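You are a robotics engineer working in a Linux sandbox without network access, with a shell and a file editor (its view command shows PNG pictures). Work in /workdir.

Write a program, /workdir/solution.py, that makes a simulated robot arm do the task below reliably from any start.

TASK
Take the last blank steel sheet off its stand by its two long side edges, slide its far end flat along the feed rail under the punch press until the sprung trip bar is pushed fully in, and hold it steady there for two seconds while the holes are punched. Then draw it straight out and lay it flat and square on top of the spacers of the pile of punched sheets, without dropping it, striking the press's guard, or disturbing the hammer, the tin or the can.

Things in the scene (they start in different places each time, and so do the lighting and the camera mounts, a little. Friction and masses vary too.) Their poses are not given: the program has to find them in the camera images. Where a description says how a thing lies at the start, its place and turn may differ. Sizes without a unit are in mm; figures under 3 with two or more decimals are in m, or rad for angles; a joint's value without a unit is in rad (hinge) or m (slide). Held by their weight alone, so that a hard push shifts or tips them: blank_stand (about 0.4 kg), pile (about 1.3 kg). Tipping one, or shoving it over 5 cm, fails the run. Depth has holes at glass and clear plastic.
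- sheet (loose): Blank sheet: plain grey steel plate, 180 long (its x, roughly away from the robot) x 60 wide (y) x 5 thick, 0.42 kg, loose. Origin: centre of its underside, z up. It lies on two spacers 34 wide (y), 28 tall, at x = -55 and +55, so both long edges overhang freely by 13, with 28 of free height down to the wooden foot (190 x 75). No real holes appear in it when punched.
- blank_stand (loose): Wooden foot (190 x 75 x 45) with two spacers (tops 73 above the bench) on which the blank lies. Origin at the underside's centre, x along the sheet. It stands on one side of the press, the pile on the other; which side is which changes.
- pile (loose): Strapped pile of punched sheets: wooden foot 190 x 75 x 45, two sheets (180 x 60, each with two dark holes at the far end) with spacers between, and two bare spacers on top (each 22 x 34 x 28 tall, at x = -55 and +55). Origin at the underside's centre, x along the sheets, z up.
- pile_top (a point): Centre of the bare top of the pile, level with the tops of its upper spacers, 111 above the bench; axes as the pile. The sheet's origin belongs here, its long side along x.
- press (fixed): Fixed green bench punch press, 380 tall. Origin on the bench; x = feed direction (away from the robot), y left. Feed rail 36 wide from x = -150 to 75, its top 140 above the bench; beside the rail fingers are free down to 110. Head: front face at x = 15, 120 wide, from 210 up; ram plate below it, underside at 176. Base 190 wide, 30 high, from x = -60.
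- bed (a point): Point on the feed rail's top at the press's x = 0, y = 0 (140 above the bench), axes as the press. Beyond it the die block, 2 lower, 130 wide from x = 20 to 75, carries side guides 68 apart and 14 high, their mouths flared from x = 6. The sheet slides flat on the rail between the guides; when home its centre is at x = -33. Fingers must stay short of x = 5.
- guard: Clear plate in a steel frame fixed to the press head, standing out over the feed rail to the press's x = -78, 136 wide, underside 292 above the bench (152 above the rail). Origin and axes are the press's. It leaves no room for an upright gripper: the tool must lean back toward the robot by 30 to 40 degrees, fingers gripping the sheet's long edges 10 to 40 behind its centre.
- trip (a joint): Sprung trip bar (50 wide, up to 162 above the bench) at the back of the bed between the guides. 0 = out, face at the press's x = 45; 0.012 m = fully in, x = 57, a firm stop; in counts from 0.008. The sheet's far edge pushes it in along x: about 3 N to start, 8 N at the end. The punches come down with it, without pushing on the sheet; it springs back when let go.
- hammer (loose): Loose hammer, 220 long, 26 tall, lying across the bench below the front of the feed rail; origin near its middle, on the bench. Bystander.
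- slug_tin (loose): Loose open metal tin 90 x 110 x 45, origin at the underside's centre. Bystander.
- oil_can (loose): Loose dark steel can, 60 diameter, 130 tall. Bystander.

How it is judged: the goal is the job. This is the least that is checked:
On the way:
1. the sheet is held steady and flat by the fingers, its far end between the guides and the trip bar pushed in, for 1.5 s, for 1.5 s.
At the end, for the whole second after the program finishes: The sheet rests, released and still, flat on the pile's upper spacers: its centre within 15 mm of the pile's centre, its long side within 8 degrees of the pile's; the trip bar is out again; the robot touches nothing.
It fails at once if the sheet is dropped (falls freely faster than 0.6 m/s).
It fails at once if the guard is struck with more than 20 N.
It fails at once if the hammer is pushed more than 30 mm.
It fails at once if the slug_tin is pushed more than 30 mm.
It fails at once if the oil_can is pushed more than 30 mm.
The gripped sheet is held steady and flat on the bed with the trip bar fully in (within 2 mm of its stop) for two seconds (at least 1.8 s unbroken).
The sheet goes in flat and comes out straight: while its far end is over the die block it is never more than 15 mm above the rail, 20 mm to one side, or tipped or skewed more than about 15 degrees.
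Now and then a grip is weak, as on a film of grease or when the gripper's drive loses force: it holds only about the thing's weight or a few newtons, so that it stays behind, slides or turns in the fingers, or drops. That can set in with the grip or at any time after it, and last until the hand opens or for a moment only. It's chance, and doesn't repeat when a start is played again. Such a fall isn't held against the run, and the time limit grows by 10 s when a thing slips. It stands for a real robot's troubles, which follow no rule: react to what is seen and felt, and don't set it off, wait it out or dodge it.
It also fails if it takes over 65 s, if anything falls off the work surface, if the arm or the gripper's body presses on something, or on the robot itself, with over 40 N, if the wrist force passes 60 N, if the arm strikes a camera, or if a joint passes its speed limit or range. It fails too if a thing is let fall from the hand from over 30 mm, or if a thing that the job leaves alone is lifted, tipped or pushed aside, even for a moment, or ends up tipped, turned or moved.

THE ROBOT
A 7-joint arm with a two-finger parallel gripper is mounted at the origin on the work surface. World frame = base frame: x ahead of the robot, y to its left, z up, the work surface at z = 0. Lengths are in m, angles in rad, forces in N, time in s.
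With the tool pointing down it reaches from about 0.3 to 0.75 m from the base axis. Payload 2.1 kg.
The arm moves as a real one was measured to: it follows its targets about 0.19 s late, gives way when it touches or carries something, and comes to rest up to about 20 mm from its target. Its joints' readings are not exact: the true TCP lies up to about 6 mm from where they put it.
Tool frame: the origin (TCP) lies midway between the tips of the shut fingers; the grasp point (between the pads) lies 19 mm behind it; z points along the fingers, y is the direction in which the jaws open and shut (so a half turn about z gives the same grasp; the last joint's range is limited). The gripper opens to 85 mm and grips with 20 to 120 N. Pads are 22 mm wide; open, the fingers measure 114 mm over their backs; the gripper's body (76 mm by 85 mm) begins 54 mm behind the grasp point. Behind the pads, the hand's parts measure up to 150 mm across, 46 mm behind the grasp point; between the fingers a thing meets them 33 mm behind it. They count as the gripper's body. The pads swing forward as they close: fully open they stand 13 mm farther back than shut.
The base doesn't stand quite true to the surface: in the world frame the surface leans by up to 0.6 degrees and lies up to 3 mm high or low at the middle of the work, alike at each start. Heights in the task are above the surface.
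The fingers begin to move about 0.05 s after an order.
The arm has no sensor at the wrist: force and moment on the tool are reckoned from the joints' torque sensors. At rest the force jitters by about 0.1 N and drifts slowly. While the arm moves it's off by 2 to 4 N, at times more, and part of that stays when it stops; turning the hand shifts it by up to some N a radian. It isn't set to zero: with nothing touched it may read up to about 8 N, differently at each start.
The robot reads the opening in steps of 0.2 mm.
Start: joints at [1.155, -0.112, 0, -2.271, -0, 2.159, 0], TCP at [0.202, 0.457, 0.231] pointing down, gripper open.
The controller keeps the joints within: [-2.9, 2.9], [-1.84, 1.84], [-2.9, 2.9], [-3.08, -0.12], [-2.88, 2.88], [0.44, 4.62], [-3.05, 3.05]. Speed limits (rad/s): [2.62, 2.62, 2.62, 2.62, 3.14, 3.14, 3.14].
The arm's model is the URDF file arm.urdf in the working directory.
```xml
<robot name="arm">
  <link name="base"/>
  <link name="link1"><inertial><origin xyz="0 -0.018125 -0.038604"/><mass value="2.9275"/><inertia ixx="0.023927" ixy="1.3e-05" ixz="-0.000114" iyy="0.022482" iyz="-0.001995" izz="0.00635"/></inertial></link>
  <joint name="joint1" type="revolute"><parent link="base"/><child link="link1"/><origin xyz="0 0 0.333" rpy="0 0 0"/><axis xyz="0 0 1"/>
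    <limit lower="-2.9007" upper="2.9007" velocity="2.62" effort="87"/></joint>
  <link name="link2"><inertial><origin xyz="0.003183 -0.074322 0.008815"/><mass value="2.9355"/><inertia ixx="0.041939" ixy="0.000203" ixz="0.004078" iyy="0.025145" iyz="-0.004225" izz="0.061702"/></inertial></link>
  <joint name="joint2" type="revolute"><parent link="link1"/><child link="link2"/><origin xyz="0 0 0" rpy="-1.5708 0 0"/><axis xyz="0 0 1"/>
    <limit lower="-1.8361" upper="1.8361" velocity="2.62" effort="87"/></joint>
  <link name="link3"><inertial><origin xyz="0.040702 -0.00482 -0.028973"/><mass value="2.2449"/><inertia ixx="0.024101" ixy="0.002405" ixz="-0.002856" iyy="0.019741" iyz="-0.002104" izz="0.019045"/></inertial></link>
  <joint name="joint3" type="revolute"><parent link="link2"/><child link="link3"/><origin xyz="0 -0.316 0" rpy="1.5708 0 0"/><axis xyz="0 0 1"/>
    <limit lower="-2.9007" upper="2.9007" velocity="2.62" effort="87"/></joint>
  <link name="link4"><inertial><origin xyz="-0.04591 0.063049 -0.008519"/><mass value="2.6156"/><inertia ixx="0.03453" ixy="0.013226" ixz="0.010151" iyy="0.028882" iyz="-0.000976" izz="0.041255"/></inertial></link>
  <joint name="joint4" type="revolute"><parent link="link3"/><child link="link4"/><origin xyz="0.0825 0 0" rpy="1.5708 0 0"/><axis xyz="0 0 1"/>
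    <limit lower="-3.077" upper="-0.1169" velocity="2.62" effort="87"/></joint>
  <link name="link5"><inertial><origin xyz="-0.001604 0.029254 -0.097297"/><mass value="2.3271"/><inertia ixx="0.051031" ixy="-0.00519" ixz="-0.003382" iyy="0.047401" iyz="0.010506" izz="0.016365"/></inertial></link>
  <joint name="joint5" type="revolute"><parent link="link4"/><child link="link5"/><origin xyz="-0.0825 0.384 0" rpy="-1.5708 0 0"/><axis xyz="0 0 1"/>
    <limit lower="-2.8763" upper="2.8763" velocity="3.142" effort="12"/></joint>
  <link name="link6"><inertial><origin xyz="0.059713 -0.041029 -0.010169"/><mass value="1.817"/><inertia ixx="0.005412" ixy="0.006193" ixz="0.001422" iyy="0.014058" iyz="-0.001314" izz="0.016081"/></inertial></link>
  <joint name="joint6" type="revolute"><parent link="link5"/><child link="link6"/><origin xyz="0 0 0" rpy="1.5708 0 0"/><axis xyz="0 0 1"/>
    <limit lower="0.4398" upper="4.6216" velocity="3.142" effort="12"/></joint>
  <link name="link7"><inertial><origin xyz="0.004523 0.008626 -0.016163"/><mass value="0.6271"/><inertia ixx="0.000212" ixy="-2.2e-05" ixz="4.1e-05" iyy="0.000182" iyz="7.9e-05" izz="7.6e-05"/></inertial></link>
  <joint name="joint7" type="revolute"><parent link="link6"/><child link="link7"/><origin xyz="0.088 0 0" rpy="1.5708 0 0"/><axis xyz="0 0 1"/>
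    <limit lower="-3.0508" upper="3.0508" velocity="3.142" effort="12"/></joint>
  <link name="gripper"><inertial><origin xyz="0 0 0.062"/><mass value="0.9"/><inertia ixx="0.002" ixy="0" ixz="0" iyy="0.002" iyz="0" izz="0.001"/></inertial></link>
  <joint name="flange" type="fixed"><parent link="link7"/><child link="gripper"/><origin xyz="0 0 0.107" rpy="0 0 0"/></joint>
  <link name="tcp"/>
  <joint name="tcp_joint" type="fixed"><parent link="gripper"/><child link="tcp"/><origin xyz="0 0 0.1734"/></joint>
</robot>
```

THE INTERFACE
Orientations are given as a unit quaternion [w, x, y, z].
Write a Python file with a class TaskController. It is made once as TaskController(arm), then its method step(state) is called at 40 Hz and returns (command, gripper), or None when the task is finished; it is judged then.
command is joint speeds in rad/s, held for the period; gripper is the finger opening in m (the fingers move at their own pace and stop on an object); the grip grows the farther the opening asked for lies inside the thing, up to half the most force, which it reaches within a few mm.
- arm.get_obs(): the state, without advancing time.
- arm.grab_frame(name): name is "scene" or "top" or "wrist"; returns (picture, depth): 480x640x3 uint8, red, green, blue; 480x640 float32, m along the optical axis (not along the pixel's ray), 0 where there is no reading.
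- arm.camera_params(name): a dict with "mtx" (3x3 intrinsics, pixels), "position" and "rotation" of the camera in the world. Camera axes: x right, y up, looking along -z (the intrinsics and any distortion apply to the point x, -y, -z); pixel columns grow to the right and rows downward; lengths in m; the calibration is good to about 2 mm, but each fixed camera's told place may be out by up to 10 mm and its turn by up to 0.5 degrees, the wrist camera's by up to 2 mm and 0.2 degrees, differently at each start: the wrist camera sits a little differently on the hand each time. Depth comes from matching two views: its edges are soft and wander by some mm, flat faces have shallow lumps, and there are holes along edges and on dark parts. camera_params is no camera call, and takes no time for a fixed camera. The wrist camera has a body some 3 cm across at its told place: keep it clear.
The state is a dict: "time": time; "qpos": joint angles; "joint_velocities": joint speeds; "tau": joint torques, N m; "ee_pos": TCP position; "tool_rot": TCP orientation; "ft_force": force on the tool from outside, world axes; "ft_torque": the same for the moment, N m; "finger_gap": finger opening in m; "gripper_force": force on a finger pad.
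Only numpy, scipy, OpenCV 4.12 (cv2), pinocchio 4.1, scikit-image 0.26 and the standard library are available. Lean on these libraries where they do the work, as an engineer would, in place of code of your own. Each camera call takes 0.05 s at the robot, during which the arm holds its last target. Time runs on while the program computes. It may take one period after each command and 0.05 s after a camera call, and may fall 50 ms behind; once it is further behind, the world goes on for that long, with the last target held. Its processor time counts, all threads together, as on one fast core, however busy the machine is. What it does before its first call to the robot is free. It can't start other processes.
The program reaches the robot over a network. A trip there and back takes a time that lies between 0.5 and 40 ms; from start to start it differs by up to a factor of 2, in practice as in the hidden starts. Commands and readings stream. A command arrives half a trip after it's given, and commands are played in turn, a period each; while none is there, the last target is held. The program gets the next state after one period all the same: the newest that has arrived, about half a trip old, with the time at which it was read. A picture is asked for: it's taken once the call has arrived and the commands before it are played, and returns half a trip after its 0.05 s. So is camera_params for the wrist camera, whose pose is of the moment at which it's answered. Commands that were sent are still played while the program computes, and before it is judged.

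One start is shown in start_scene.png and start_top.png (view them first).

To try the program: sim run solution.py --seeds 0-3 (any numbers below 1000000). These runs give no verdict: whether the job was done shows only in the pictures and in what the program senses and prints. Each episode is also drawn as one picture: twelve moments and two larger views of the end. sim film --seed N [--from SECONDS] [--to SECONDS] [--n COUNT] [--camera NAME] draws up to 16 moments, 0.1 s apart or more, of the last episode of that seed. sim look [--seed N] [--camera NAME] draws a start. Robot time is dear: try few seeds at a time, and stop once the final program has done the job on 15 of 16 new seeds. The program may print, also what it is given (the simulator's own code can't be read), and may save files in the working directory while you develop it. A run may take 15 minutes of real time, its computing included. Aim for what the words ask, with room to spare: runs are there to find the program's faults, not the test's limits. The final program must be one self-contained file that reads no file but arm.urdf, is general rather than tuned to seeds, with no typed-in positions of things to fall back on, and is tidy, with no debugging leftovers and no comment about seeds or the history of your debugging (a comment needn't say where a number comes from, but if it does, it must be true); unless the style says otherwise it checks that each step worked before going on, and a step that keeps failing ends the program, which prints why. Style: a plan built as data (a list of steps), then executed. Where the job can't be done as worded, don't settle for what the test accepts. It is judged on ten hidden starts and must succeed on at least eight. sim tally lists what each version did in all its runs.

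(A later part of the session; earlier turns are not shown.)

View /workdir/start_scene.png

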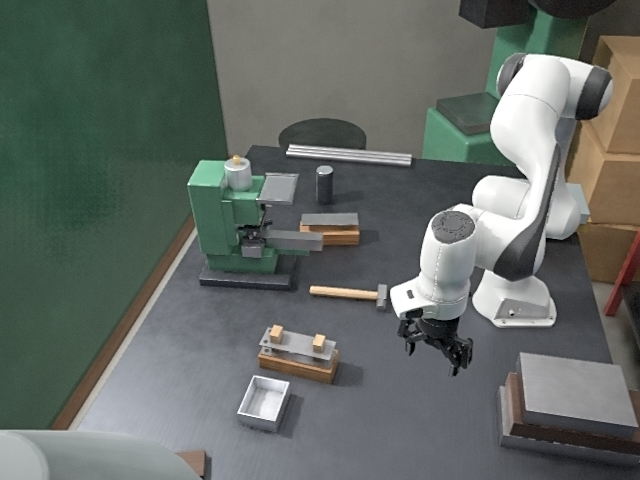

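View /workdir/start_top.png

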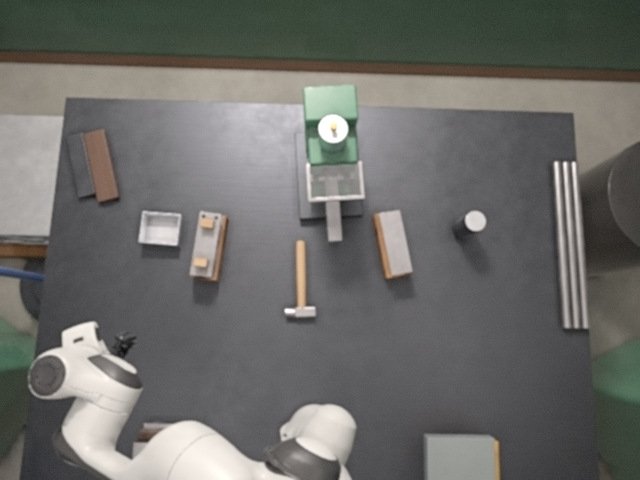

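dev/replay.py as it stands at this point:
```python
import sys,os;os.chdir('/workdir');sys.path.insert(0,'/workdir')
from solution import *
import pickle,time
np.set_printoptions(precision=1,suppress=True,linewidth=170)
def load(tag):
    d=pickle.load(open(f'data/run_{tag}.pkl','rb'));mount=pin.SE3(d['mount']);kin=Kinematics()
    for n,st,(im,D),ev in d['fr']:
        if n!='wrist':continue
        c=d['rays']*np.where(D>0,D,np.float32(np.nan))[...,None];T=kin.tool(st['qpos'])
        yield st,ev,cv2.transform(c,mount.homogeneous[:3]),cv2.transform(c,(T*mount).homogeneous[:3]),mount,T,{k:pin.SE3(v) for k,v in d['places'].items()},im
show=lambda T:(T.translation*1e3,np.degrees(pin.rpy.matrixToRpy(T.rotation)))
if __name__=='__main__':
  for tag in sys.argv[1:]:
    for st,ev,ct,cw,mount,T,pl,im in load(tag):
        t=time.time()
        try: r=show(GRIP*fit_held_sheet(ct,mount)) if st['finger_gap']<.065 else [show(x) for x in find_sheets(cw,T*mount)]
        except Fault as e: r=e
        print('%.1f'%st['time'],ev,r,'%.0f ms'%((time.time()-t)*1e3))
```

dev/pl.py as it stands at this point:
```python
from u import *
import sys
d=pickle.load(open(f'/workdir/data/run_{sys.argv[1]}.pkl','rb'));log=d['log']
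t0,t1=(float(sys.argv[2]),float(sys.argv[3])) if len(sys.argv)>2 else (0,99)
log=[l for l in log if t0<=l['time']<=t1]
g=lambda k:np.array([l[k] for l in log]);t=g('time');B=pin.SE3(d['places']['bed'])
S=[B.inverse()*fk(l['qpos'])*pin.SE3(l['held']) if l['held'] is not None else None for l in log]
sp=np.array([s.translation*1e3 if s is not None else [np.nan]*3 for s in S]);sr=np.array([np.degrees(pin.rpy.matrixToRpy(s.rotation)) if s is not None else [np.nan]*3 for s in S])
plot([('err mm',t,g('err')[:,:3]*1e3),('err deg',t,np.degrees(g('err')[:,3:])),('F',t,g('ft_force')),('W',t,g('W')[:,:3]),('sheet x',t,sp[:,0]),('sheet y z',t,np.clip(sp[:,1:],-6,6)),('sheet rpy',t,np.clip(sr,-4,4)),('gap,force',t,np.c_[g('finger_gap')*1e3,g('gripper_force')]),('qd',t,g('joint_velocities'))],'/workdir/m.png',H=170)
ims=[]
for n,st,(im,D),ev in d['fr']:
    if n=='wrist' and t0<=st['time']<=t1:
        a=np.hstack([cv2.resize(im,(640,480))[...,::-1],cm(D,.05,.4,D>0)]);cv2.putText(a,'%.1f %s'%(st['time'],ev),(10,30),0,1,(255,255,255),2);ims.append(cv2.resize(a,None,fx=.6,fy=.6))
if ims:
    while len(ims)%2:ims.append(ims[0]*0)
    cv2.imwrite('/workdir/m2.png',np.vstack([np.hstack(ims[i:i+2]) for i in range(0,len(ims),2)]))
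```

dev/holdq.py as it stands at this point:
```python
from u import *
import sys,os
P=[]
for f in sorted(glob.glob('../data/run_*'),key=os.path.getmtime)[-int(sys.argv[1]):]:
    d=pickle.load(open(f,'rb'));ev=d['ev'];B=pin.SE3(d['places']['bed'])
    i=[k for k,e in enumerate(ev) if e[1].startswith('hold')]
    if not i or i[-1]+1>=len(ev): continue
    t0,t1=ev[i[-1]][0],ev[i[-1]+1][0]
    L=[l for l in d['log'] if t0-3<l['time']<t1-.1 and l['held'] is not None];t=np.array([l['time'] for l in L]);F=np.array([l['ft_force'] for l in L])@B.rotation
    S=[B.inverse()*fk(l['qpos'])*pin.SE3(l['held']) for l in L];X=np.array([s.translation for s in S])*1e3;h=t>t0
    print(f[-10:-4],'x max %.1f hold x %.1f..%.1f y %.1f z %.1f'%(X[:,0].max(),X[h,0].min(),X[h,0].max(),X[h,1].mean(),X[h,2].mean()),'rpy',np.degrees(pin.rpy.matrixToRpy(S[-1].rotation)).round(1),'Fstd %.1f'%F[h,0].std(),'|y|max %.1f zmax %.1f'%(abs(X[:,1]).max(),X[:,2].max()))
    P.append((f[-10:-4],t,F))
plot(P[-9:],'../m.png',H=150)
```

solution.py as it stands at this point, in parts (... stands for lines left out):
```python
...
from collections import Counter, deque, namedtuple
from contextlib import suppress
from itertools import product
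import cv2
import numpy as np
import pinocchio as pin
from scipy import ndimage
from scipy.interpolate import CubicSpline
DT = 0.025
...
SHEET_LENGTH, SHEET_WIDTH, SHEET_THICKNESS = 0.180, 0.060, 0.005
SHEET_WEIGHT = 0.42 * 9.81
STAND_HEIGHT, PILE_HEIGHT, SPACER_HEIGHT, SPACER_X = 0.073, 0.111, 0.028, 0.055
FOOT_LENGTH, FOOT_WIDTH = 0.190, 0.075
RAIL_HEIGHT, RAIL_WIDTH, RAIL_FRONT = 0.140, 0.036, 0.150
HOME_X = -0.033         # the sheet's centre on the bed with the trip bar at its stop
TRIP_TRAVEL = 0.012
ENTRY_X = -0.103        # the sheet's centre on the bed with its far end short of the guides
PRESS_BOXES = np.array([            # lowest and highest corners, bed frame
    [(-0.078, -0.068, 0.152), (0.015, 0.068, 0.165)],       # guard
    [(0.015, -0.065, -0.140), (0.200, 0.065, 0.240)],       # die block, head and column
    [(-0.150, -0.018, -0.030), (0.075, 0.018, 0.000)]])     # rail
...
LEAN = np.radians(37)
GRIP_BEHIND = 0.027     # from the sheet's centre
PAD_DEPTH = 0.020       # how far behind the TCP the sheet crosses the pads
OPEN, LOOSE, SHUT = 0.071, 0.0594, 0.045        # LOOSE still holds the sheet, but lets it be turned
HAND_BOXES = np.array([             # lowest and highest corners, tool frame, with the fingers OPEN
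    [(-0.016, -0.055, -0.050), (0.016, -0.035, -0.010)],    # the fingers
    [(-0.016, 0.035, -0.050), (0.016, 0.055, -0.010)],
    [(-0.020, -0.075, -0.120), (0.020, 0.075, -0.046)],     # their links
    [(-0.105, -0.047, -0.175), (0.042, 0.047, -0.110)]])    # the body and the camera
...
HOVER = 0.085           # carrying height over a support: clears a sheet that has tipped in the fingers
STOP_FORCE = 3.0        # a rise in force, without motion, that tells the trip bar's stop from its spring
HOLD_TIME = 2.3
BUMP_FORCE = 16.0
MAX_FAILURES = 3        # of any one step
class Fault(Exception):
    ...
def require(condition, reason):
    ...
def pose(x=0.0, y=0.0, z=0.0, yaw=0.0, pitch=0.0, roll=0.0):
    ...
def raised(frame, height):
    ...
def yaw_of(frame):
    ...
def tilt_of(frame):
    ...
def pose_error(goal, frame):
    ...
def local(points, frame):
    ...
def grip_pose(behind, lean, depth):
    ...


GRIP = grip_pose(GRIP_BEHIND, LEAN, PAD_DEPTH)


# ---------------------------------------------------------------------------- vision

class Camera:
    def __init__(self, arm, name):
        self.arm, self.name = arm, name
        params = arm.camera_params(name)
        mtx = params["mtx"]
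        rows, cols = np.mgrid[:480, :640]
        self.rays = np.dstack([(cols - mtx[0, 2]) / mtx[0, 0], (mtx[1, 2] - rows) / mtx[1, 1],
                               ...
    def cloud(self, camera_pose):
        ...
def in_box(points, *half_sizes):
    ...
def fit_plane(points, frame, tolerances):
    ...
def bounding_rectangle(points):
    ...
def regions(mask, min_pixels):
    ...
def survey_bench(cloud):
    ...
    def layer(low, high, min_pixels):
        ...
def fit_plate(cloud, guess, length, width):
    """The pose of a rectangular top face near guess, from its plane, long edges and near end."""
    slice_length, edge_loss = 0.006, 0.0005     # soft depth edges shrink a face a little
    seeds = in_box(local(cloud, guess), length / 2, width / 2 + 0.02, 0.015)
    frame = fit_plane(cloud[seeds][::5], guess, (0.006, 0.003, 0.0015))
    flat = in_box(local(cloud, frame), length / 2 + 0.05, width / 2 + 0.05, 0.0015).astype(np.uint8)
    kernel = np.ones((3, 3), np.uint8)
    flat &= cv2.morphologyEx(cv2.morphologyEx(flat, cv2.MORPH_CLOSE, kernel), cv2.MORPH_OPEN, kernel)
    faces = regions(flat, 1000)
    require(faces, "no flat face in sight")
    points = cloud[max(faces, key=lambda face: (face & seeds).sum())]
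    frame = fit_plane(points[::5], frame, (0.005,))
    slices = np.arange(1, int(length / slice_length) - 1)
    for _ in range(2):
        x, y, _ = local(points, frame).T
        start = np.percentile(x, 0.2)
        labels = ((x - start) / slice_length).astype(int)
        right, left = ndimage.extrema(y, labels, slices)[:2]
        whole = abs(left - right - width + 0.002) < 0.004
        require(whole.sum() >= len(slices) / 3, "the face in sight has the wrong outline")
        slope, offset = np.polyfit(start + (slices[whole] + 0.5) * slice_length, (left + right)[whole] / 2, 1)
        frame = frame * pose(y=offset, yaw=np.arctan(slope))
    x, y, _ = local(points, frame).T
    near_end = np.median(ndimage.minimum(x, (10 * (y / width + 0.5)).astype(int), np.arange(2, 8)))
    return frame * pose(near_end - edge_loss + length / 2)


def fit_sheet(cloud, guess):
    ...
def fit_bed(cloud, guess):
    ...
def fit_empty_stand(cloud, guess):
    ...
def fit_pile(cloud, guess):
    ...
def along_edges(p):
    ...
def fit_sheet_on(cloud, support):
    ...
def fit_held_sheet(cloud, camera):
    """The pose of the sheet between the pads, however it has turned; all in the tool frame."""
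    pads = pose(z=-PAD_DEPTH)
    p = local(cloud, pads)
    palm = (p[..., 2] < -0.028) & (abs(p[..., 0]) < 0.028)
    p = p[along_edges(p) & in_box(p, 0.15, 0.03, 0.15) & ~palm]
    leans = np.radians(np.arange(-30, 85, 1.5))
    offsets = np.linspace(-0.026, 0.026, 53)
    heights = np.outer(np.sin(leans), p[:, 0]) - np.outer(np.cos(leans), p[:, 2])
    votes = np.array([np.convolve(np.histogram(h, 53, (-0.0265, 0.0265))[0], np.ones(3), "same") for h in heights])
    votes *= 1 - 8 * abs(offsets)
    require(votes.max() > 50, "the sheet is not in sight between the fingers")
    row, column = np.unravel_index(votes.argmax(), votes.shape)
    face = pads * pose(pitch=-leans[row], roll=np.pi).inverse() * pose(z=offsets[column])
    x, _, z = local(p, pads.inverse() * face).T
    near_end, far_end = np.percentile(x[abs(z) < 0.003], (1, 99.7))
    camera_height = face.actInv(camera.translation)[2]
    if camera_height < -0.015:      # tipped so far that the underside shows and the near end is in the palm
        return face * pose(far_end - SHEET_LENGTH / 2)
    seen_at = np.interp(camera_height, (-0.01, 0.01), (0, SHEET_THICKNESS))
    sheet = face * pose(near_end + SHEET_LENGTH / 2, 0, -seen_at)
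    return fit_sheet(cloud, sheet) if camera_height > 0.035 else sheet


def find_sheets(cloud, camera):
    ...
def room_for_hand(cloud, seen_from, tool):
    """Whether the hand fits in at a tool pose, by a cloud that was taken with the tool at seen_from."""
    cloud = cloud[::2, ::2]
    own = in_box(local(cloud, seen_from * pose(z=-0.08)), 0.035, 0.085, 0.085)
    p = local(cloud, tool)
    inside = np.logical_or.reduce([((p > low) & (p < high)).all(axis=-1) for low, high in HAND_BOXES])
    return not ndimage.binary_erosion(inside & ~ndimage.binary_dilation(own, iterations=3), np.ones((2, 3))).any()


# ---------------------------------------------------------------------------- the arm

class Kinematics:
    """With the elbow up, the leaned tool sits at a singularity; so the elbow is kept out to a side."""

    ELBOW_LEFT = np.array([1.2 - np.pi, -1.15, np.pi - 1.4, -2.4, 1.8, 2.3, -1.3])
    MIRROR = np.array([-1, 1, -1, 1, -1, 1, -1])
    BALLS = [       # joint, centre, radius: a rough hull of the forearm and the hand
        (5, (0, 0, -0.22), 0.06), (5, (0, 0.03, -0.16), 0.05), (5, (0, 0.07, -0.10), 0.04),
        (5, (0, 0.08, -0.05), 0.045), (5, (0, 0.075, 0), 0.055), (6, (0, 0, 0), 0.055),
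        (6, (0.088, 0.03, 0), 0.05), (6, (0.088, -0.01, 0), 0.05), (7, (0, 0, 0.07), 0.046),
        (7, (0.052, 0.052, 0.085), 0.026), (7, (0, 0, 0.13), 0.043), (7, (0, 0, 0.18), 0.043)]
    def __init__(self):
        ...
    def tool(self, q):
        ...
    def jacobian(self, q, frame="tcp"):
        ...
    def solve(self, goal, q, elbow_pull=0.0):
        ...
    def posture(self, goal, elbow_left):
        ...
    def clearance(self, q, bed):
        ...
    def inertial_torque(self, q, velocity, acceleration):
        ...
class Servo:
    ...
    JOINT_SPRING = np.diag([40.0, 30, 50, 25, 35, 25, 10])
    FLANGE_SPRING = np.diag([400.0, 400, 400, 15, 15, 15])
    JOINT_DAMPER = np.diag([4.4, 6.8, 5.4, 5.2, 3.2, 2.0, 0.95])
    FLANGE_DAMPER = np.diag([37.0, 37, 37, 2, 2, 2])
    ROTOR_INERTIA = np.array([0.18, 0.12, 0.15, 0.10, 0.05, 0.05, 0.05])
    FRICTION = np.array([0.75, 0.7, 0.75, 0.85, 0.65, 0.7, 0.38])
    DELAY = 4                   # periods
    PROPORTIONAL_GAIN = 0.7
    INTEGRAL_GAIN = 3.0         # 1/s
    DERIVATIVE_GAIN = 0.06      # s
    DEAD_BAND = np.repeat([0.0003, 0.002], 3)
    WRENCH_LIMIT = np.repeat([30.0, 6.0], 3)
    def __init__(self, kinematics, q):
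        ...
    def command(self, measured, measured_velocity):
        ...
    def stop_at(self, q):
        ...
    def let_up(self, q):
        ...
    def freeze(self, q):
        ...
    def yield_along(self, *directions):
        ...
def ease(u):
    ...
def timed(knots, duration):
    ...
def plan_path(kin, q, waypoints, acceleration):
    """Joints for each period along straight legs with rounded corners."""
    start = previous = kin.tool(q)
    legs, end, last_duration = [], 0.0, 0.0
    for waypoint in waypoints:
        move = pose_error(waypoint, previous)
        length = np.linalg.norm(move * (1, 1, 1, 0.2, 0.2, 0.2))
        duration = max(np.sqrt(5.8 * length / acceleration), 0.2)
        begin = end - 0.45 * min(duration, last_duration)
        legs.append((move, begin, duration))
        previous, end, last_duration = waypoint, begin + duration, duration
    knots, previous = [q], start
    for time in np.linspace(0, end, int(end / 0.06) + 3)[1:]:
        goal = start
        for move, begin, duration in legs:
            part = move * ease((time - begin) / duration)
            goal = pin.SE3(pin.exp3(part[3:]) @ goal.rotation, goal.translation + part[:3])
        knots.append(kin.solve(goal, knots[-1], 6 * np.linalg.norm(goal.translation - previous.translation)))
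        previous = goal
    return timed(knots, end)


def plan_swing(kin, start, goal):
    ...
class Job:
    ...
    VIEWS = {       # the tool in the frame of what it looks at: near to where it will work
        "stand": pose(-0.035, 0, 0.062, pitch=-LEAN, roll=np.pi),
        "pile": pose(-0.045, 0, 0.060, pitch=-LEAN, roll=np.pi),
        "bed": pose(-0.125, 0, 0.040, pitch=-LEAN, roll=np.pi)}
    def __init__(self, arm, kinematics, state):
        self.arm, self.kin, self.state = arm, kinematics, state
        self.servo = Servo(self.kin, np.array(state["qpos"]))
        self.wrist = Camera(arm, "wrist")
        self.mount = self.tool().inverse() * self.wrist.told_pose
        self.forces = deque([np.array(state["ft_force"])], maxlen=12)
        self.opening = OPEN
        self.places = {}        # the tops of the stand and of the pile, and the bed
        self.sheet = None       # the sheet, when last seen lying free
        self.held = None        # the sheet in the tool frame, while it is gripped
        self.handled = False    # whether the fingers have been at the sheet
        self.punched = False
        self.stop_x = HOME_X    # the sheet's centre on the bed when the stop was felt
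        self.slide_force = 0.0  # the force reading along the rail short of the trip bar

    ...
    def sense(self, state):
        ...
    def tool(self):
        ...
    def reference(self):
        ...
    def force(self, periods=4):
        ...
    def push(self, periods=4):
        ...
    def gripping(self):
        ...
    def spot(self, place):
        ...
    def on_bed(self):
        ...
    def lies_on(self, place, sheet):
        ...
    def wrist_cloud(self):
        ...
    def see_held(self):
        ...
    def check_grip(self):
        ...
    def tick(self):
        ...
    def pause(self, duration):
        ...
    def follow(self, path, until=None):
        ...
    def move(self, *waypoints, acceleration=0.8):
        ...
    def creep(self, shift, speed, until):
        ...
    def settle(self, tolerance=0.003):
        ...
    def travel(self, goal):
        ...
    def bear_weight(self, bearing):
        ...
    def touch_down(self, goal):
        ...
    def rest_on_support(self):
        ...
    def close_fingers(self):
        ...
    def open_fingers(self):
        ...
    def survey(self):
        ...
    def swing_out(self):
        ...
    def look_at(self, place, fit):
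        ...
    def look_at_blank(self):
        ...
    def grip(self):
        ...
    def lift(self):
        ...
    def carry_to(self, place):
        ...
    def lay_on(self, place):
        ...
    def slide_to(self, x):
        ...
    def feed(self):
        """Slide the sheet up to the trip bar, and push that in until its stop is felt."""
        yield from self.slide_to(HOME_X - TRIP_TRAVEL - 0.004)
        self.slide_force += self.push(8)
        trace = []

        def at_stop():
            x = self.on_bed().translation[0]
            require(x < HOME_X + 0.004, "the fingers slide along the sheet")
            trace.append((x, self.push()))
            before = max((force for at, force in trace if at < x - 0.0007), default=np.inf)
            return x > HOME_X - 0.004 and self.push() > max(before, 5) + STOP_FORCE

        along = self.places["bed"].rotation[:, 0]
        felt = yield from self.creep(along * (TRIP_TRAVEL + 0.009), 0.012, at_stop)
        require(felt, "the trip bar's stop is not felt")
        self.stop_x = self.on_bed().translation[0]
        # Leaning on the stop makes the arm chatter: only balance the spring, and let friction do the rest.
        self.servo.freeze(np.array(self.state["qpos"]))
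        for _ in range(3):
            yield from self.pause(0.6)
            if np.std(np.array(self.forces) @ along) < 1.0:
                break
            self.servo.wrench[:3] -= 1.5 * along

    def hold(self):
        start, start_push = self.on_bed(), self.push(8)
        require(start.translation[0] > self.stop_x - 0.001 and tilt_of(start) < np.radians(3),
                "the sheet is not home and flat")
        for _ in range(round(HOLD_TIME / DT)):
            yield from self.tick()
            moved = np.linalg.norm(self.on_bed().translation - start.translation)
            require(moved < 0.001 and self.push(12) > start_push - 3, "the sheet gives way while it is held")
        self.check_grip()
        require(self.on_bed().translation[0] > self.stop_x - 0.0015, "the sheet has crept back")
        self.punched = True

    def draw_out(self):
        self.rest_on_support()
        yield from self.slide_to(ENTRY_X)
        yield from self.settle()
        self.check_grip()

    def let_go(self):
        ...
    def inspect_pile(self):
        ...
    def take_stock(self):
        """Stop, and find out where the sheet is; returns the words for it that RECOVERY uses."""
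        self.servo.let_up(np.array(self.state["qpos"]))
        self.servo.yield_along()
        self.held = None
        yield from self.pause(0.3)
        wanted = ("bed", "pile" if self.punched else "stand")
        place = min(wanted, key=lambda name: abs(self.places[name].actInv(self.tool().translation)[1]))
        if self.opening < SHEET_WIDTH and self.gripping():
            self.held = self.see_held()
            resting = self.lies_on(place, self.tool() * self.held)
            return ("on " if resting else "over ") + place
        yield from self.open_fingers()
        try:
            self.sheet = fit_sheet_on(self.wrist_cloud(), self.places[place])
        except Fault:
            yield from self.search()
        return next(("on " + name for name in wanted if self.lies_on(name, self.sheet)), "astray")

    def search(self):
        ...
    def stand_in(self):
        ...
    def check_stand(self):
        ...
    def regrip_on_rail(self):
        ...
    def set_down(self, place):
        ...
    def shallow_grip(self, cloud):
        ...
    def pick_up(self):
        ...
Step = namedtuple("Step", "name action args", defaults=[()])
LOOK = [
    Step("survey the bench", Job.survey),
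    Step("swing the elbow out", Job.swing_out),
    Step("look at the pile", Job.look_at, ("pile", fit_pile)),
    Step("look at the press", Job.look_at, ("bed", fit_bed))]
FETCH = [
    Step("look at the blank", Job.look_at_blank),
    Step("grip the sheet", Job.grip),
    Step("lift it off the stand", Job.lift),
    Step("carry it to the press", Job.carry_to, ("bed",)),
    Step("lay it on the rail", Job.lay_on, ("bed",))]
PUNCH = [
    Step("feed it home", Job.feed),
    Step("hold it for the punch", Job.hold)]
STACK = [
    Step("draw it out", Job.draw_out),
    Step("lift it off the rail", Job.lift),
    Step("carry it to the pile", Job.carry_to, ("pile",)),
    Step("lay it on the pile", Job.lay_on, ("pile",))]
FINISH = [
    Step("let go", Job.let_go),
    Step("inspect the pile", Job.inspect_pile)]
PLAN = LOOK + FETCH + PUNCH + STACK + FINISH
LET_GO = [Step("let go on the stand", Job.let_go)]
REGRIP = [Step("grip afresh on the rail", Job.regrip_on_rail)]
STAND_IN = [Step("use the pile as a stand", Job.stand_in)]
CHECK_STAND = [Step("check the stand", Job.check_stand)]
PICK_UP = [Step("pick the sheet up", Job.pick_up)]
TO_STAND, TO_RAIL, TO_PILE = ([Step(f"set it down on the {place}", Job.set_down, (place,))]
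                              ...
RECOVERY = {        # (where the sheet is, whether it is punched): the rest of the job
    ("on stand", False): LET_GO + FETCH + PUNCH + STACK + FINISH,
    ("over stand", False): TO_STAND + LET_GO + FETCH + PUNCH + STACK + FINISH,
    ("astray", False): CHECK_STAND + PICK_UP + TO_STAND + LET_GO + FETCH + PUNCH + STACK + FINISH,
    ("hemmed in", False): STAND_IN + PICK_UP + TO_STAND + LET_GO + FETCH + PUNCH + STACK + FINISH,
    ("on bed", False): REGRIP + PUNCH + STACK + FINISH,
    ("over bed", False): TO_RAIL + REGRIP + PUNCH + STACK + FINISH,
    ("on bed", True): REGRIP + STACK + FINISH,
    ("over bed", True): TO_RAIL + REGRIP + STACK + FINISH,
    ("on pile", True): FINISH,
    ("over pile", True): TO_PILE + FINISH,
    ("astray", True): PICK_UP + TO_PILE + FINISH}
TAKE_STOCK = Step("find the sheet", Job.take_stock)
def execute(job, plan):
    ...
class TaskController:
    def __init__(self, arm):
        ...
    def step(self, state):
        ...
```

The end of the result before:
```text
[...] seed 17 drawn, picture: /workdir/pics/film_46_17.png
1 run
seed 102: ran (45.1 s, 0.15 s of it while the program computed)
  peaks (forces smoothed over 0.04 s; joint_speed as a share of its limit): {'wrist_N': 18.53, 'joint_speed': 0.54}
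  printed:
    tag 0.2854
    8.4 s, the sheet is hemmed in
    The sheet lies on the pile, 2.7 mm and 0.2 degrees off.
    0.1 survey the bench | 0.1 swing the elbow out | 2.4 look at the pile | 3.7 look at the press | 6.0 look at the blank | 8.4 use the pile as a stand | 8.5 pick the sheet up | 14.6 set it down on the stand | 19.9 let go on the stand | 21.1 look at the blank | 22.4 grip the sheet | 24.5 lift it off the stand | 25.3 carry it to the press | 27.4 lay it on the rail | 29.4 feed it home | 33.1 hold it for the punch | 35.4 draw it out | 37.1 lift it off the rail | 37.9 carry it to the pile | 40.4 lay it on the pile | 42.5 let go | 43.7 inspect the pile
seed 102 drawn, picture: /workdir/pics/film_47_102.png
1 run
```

```bash
cd /workdir; cat > dev/can.py <<'E'
from replay import *
for tag in sys.argv[1:]:
  for st,ev,ct,cw,mount,T,pl,im in load(tag):
    k=(abs(cw[...,2]-.131)<.006)&(cw[...,1]<-.36)&~in_box(local(ct,pose(z=-.08)),.035,.08,.085)
    k=ndimage.binary_opening(k,np.ones((5,5)));r=regions(k,500)
    if not r: continue
    p=cw[max(r,key=np.sum)];c,rad=cv2.minEnclosingCircle(p[:,:2].copy());t=local(p,T)
    d=min(np.linalg.norm(t-np.clip(t,a,b),axis=1).min() for a,b in HAND_BOXES)
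    print('%.1f'%st['time'],ev,np.array(c)*1e3,round(rad*1e3),'z %.1f'%(np.median(p[:,2])*1e3),'dist to boxes %.1f'%(d*1e3))
E
cd dev; python3 can.py 0.3099 0.2854; python3 pl.py 0.3099 27 33 2>/dev/null; cd ..; sim film --seed 17 --from 28.2 --to 30.5 --n 8 --camera wrist; sed -i 's/    FE.append/    [print(i,k,r[:,1].max(),r[:,0].min(),[P[n].translation for n in P]) for k,r in enumerate(j.rec) if r[:,1].max()>0 or r[:,0].min()<-2.75];FE.append/' dev/offl.py; python3 dev/offl.py | tail -n +5 | head
```

View /workdir/m.png

View /workdir/pics/film_47_102.png

```text
4.9 look at the pile [ 551.9 -438.8] 33 z 131.1 dist to boxes 45.8
27.6 carry it to the pile [ 554.  -436.7] 33 z 132.0 dist to boxes 49.1
29.4 lay it on the pile [ 568.4 -446.7] 50 z 131.9 dist to boxes 5.1
30.7 inspect the pile [ 553.3 -438.5] 33 z 131.6 dist to boxes 40.8
8.4 look at the blank [ 513.5 -447.8] 35 z 130.8 dist to boxes 28.3
8.5 pick the sheet up [ 514.9 -445.4] 34 z 130.8 dist to boxes 28.1
10.2 pick the sheet up [ 510.  -446.9] 31 z 133.2 dist to boxes 42.3
13.1 pick the sheet up [ 518.1 -423. ] 15 z 128.8 dist to boxes 28.2
13.8 pick the sheet up [ 515.1 -434.2] 26 z 132.7 dist to boxes 28.2
picture: /workdir/pics/part_3_17.png
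10 1 0.3765003585908128 -2.056219241182678 [array([0.575, 0.019, 0.14 ]), array([0.598, 0.312, 0.073]), array([ 0.625, -0.308,  0.111])]
10 2 0.37644139970173784 -1.7720836589526967 [array([0.575, 0.019, 0.14 ]), array([0.598, 0.312, 0.073]), array([ 0.625, -0.308,  0.111])]
24 4 -0.8437396138447667 -2.802999004322312 [array([ 0.584, -0.053,  0.14 ]), array([ 0.546, -0.354,  0.073]), array([0.611, 0.314, 0.111])]
24 5 -0.9710353531744166 -2.8029286394426443 [array([ 0.584, -0.053,  0.14 ]), array([ 0.546, -0.354,  0.073]), array([0.611, 0.314, 0.111])]
24 6 -0.892515492226965 -2.7786413481003494 [array([ 0.584, -0.053,  0.14 ]), array([ 0.546, -0.354,  0.073]), array([0.611, 0.314, 0.111])]
118 4 -0.7561791329573828 -2.7656327670967524 [array([ 0.607, -0.005,  0.14 ]), array([ 0.51 , -0.344,  0.073]), array([0.49 , 0.282, 0.111])]
118 5 -0.9038999285558204 -2.7655441725369414 [array([ 0.607, -0.005,  0.14 ]), array([ 0.51 , -0.344,  0.073]), array([0.49 , 0.282, 0.111])]
149 1 0.2502772892064498 -1.8306818802099374 [array([0.569, 0.014, 0.14 ]), array([0.524, 0.356, 0.073]), array([ 0.595, -0.249,  0.111])]
149 2 0.2501781425674015 -1.8055414204306275 [array([0.569, 0.014, 0.14 ]), array([0.524, 0.356, 0.073]), array([ 0.595, -0.249,  0.111])]
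223 1 -0.3286038865291278 -2.7728459631287032 [array([ 0.598, -0.01 ,  0.14 ]), array([0.554, 0.351, 0.073]), array([ 0.603, -0.352,  0.111])]
```

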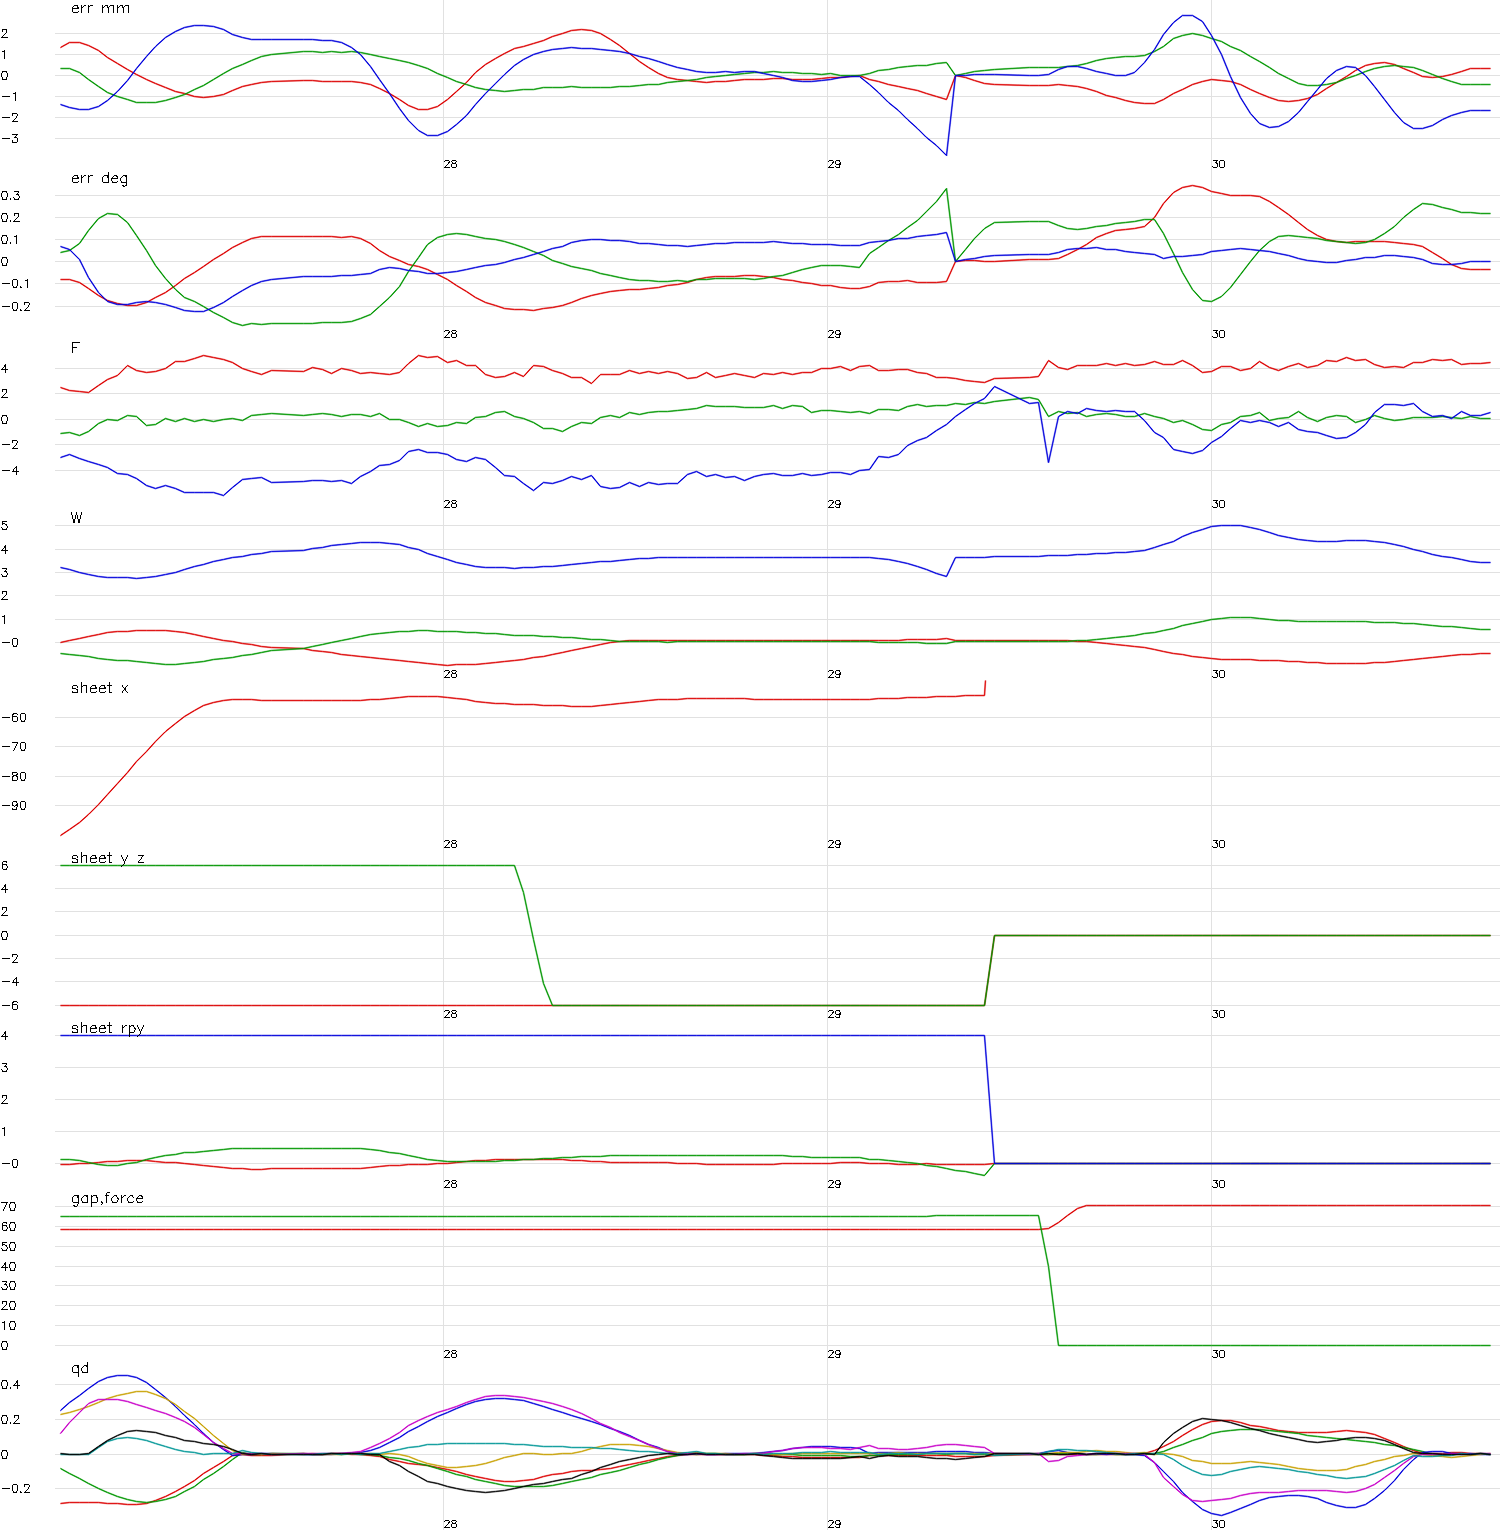

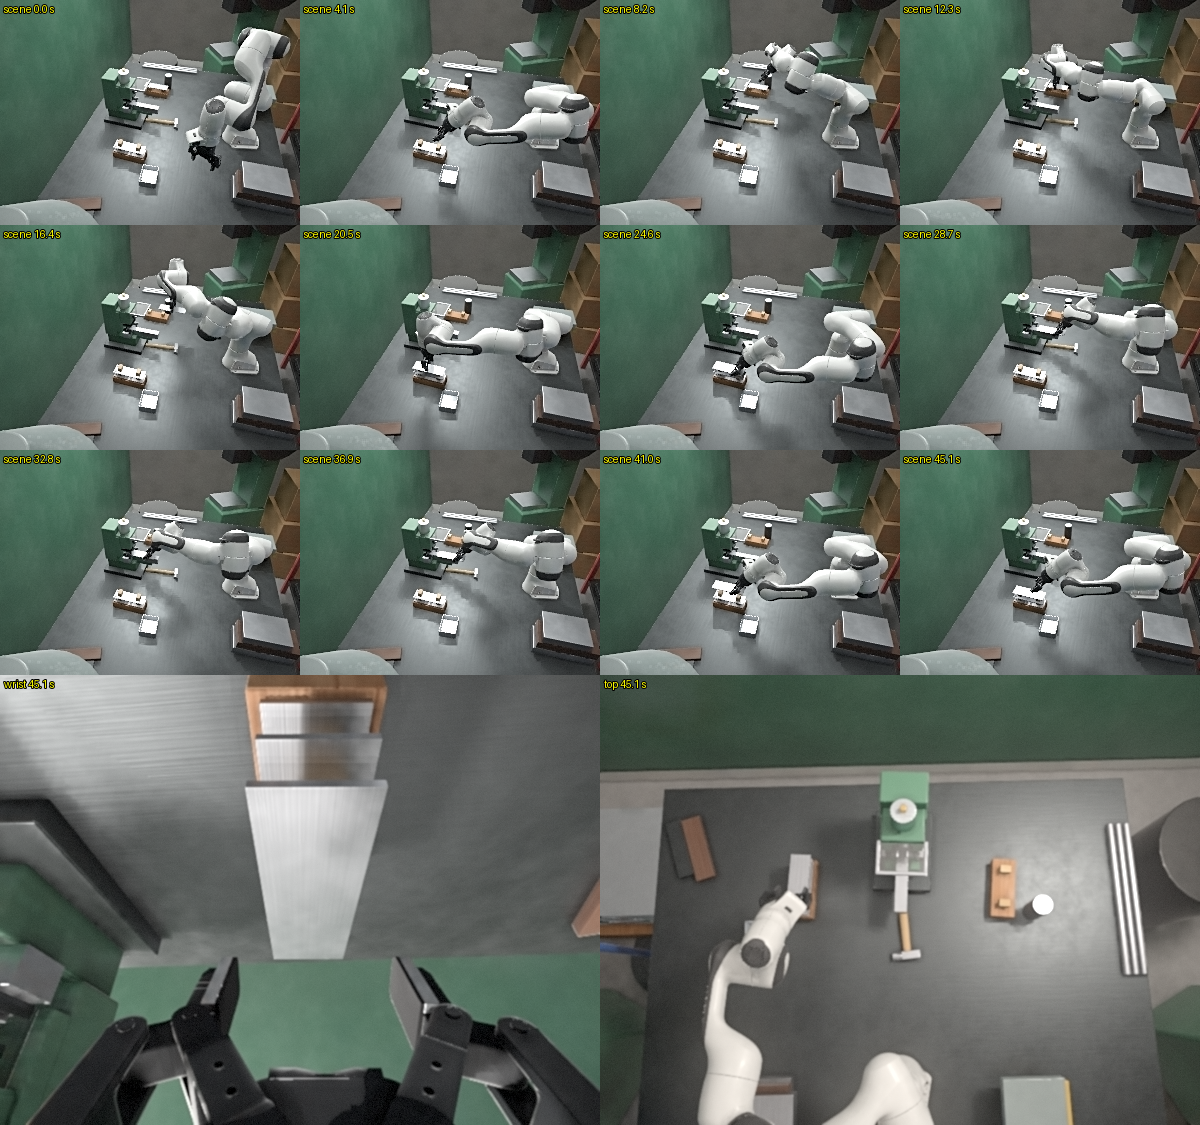

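```bash
cd /workdir; python3 - <<'E'
s=open('solution.py').read()
def between(s,a,b,new):
    i=s.index(a);j=s.index(b,i) if b else len(s);return s[:i]+new+s[j:]
def rep(a,b):
    global s
    assert a in s,a
    s=s.replace(a,b)
rep("    return fit_sheet(cloud, sheet) if camera_height > 0.035 else sheet\n",'''    if camera_height > 0.035:
        with suppress(Fault):
            return fit_sheet(cloud, sheet)
    return sheet


def short_of_home(cloud, sheet):
    """How far a sheet on the rail is from home, by the length of rail that shows behind it."""
    p = local(cloud, sheet * pose(-SHEET_LENGTH / 2 - 0.03))
    on_rail = ndimage.binary_opening(in_box(p, 0.03, 0.010, 0.0015), np.ones((3, 3)))
    require(on_rail.sum() > 500, "the rail is not in sight behind the sheet")
    rail_front = np.percentile(p[on_rail, 0], 1) - SHEET_LENGTH / 2 - 0.03 - EDGE_LOSS
    return HOME_X + RAIL_FRONT + rail_front
''')
rep("    slice_length, edge_loss = 0.006, 0.0005     # soft depth edges shrink a face a little\n","    slice_length = 0.006\n")
rep("near_end - edge_loss","near_end - EDGE_LOSS")
rep("class Camera:","EDGE_LOSS = 0.0005      # soft depth edges shrink a face a little\n\n\nclass Camera:")
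rep("1.2 - np.pi, -1.15,","1.2 - np.pi, -1.25,");rep("knots[-1], 6 * np","knots[-1], 12 * np")
rep('''        if self.opening < SHEET_WIDTH and self.gripping():
            self.held = self.see_held()
            resting = self.lies_on(place, self.tool() * self.held)
            return ("on " if resting else "over ") + place
''','''        if self.opening < SHEET_WIDTH and self.gripping():
            with suppress(Fault):
                self.held = self.see_held()
                return ("on " if self.lies_on(place, self.tool() * self.held) else "over ") + place
''')
rep('''        self.stop_x = self.on_bed().translation[0]
''','')
rep("        self.stop_x = HOME_X    # the sheet's centre on the bed when the stop was felt\n","")
s=between(s,"    def hold(self):","    def draw_out",'''    def hold(self):
        start, start_push = self.on_bed(), self.push(8)
        require(tilt_of(start) < np.radians(3), "the sheet does not lie flat on the bed")
        for _ in range(round(HOLD_TIME / DT)):
            yield from self.tick()
            moved = np.linalg.norm(self.on_bed().translation - start.translation)
            require(moved < 0.001 and self.push(12) > start_push - 3, "the sheet gives way while it is held")
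        cloud = self.wrist.cloud(self.mount)
        self.held = fit_held_sheet(cloud, self.mount)
        short = short_of_home(cloud, self.held)
        require(short < 0.0014, f"the sheet is {1000 * short:.1f} mm short of home")
        self.punched = True

''')
open('solution.py','w').write(s)
E
python3 dev/offl.py | tail -n +5; cat > dev/home.py <<'E'
from replay import *
import glob
for f in sorted(glob.glob('data/run_*')):
  for st,ev,ct,cw,mount,T,pl,im in load(f[-10:-4]):
    if ev.startswith('hold'):
        h=fit_held_sheet(ct,mount);print(f[-10:-4],'short %.2f'%(short_of_home(ct,h)*1e3),'joints %.1f'%((pl['bed'].inverse()*T*h).translation[0]*1e3))
E
cd dev; python3 home.py
```

```text
left 0.11498257839721254
clear [[167.  47.  47.  39.  36.  36.  37.  30.  21.  21.  44.  27.]
 [167.  63.  62.  62.  55.  55.  57.  30.  21.  21.  57.  55.]
 [167.  66.  63.  63.  72.  72.  57.  30.  21.  21.  57.  76.]]
T [[2.175 2.125 2.05  2.2   0.775 0.375 2.05  0.8   0.725 1.2   1.775 0.8  ]
 [2.65  3.175 2.675 2.775 0.775 0.375 2.7   0.8   0.725 1.2   2.475 0.8  ]]
swing minz 0 0.2299925508475976 minr 0.4386901752364666
swing minz 1 0.2299875211952393 minr 0.41907049638330013
qrange [-2.717 -1.474 -1.901 -2.949 -2.186  1.45  -2.153] [ 2.633 -0.112  1.898 -1.903  2.266  2.607  2.039]
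far end near die -0.012888406434030428
0.2678 short 0.87 joints -33.9
0.2721 short 0.74 joints -33.7
0.2721 short 0.77 joints -33.7
0.2740 short 0.97 joints -34.6
0.2841 short 0.99 joints -33.1
0.2854 short 1.04 joints -33.3
0.2945 short 0.85 joints -33.7
0.2996 short 1.09 joints -33.8
0.3060 short 0.87 joints -32.7
0.3095 short 0.89 joints -32.8
0.3099 short 0.71 joints -32.6
0.3113 short 0.86 joints -33.3
```

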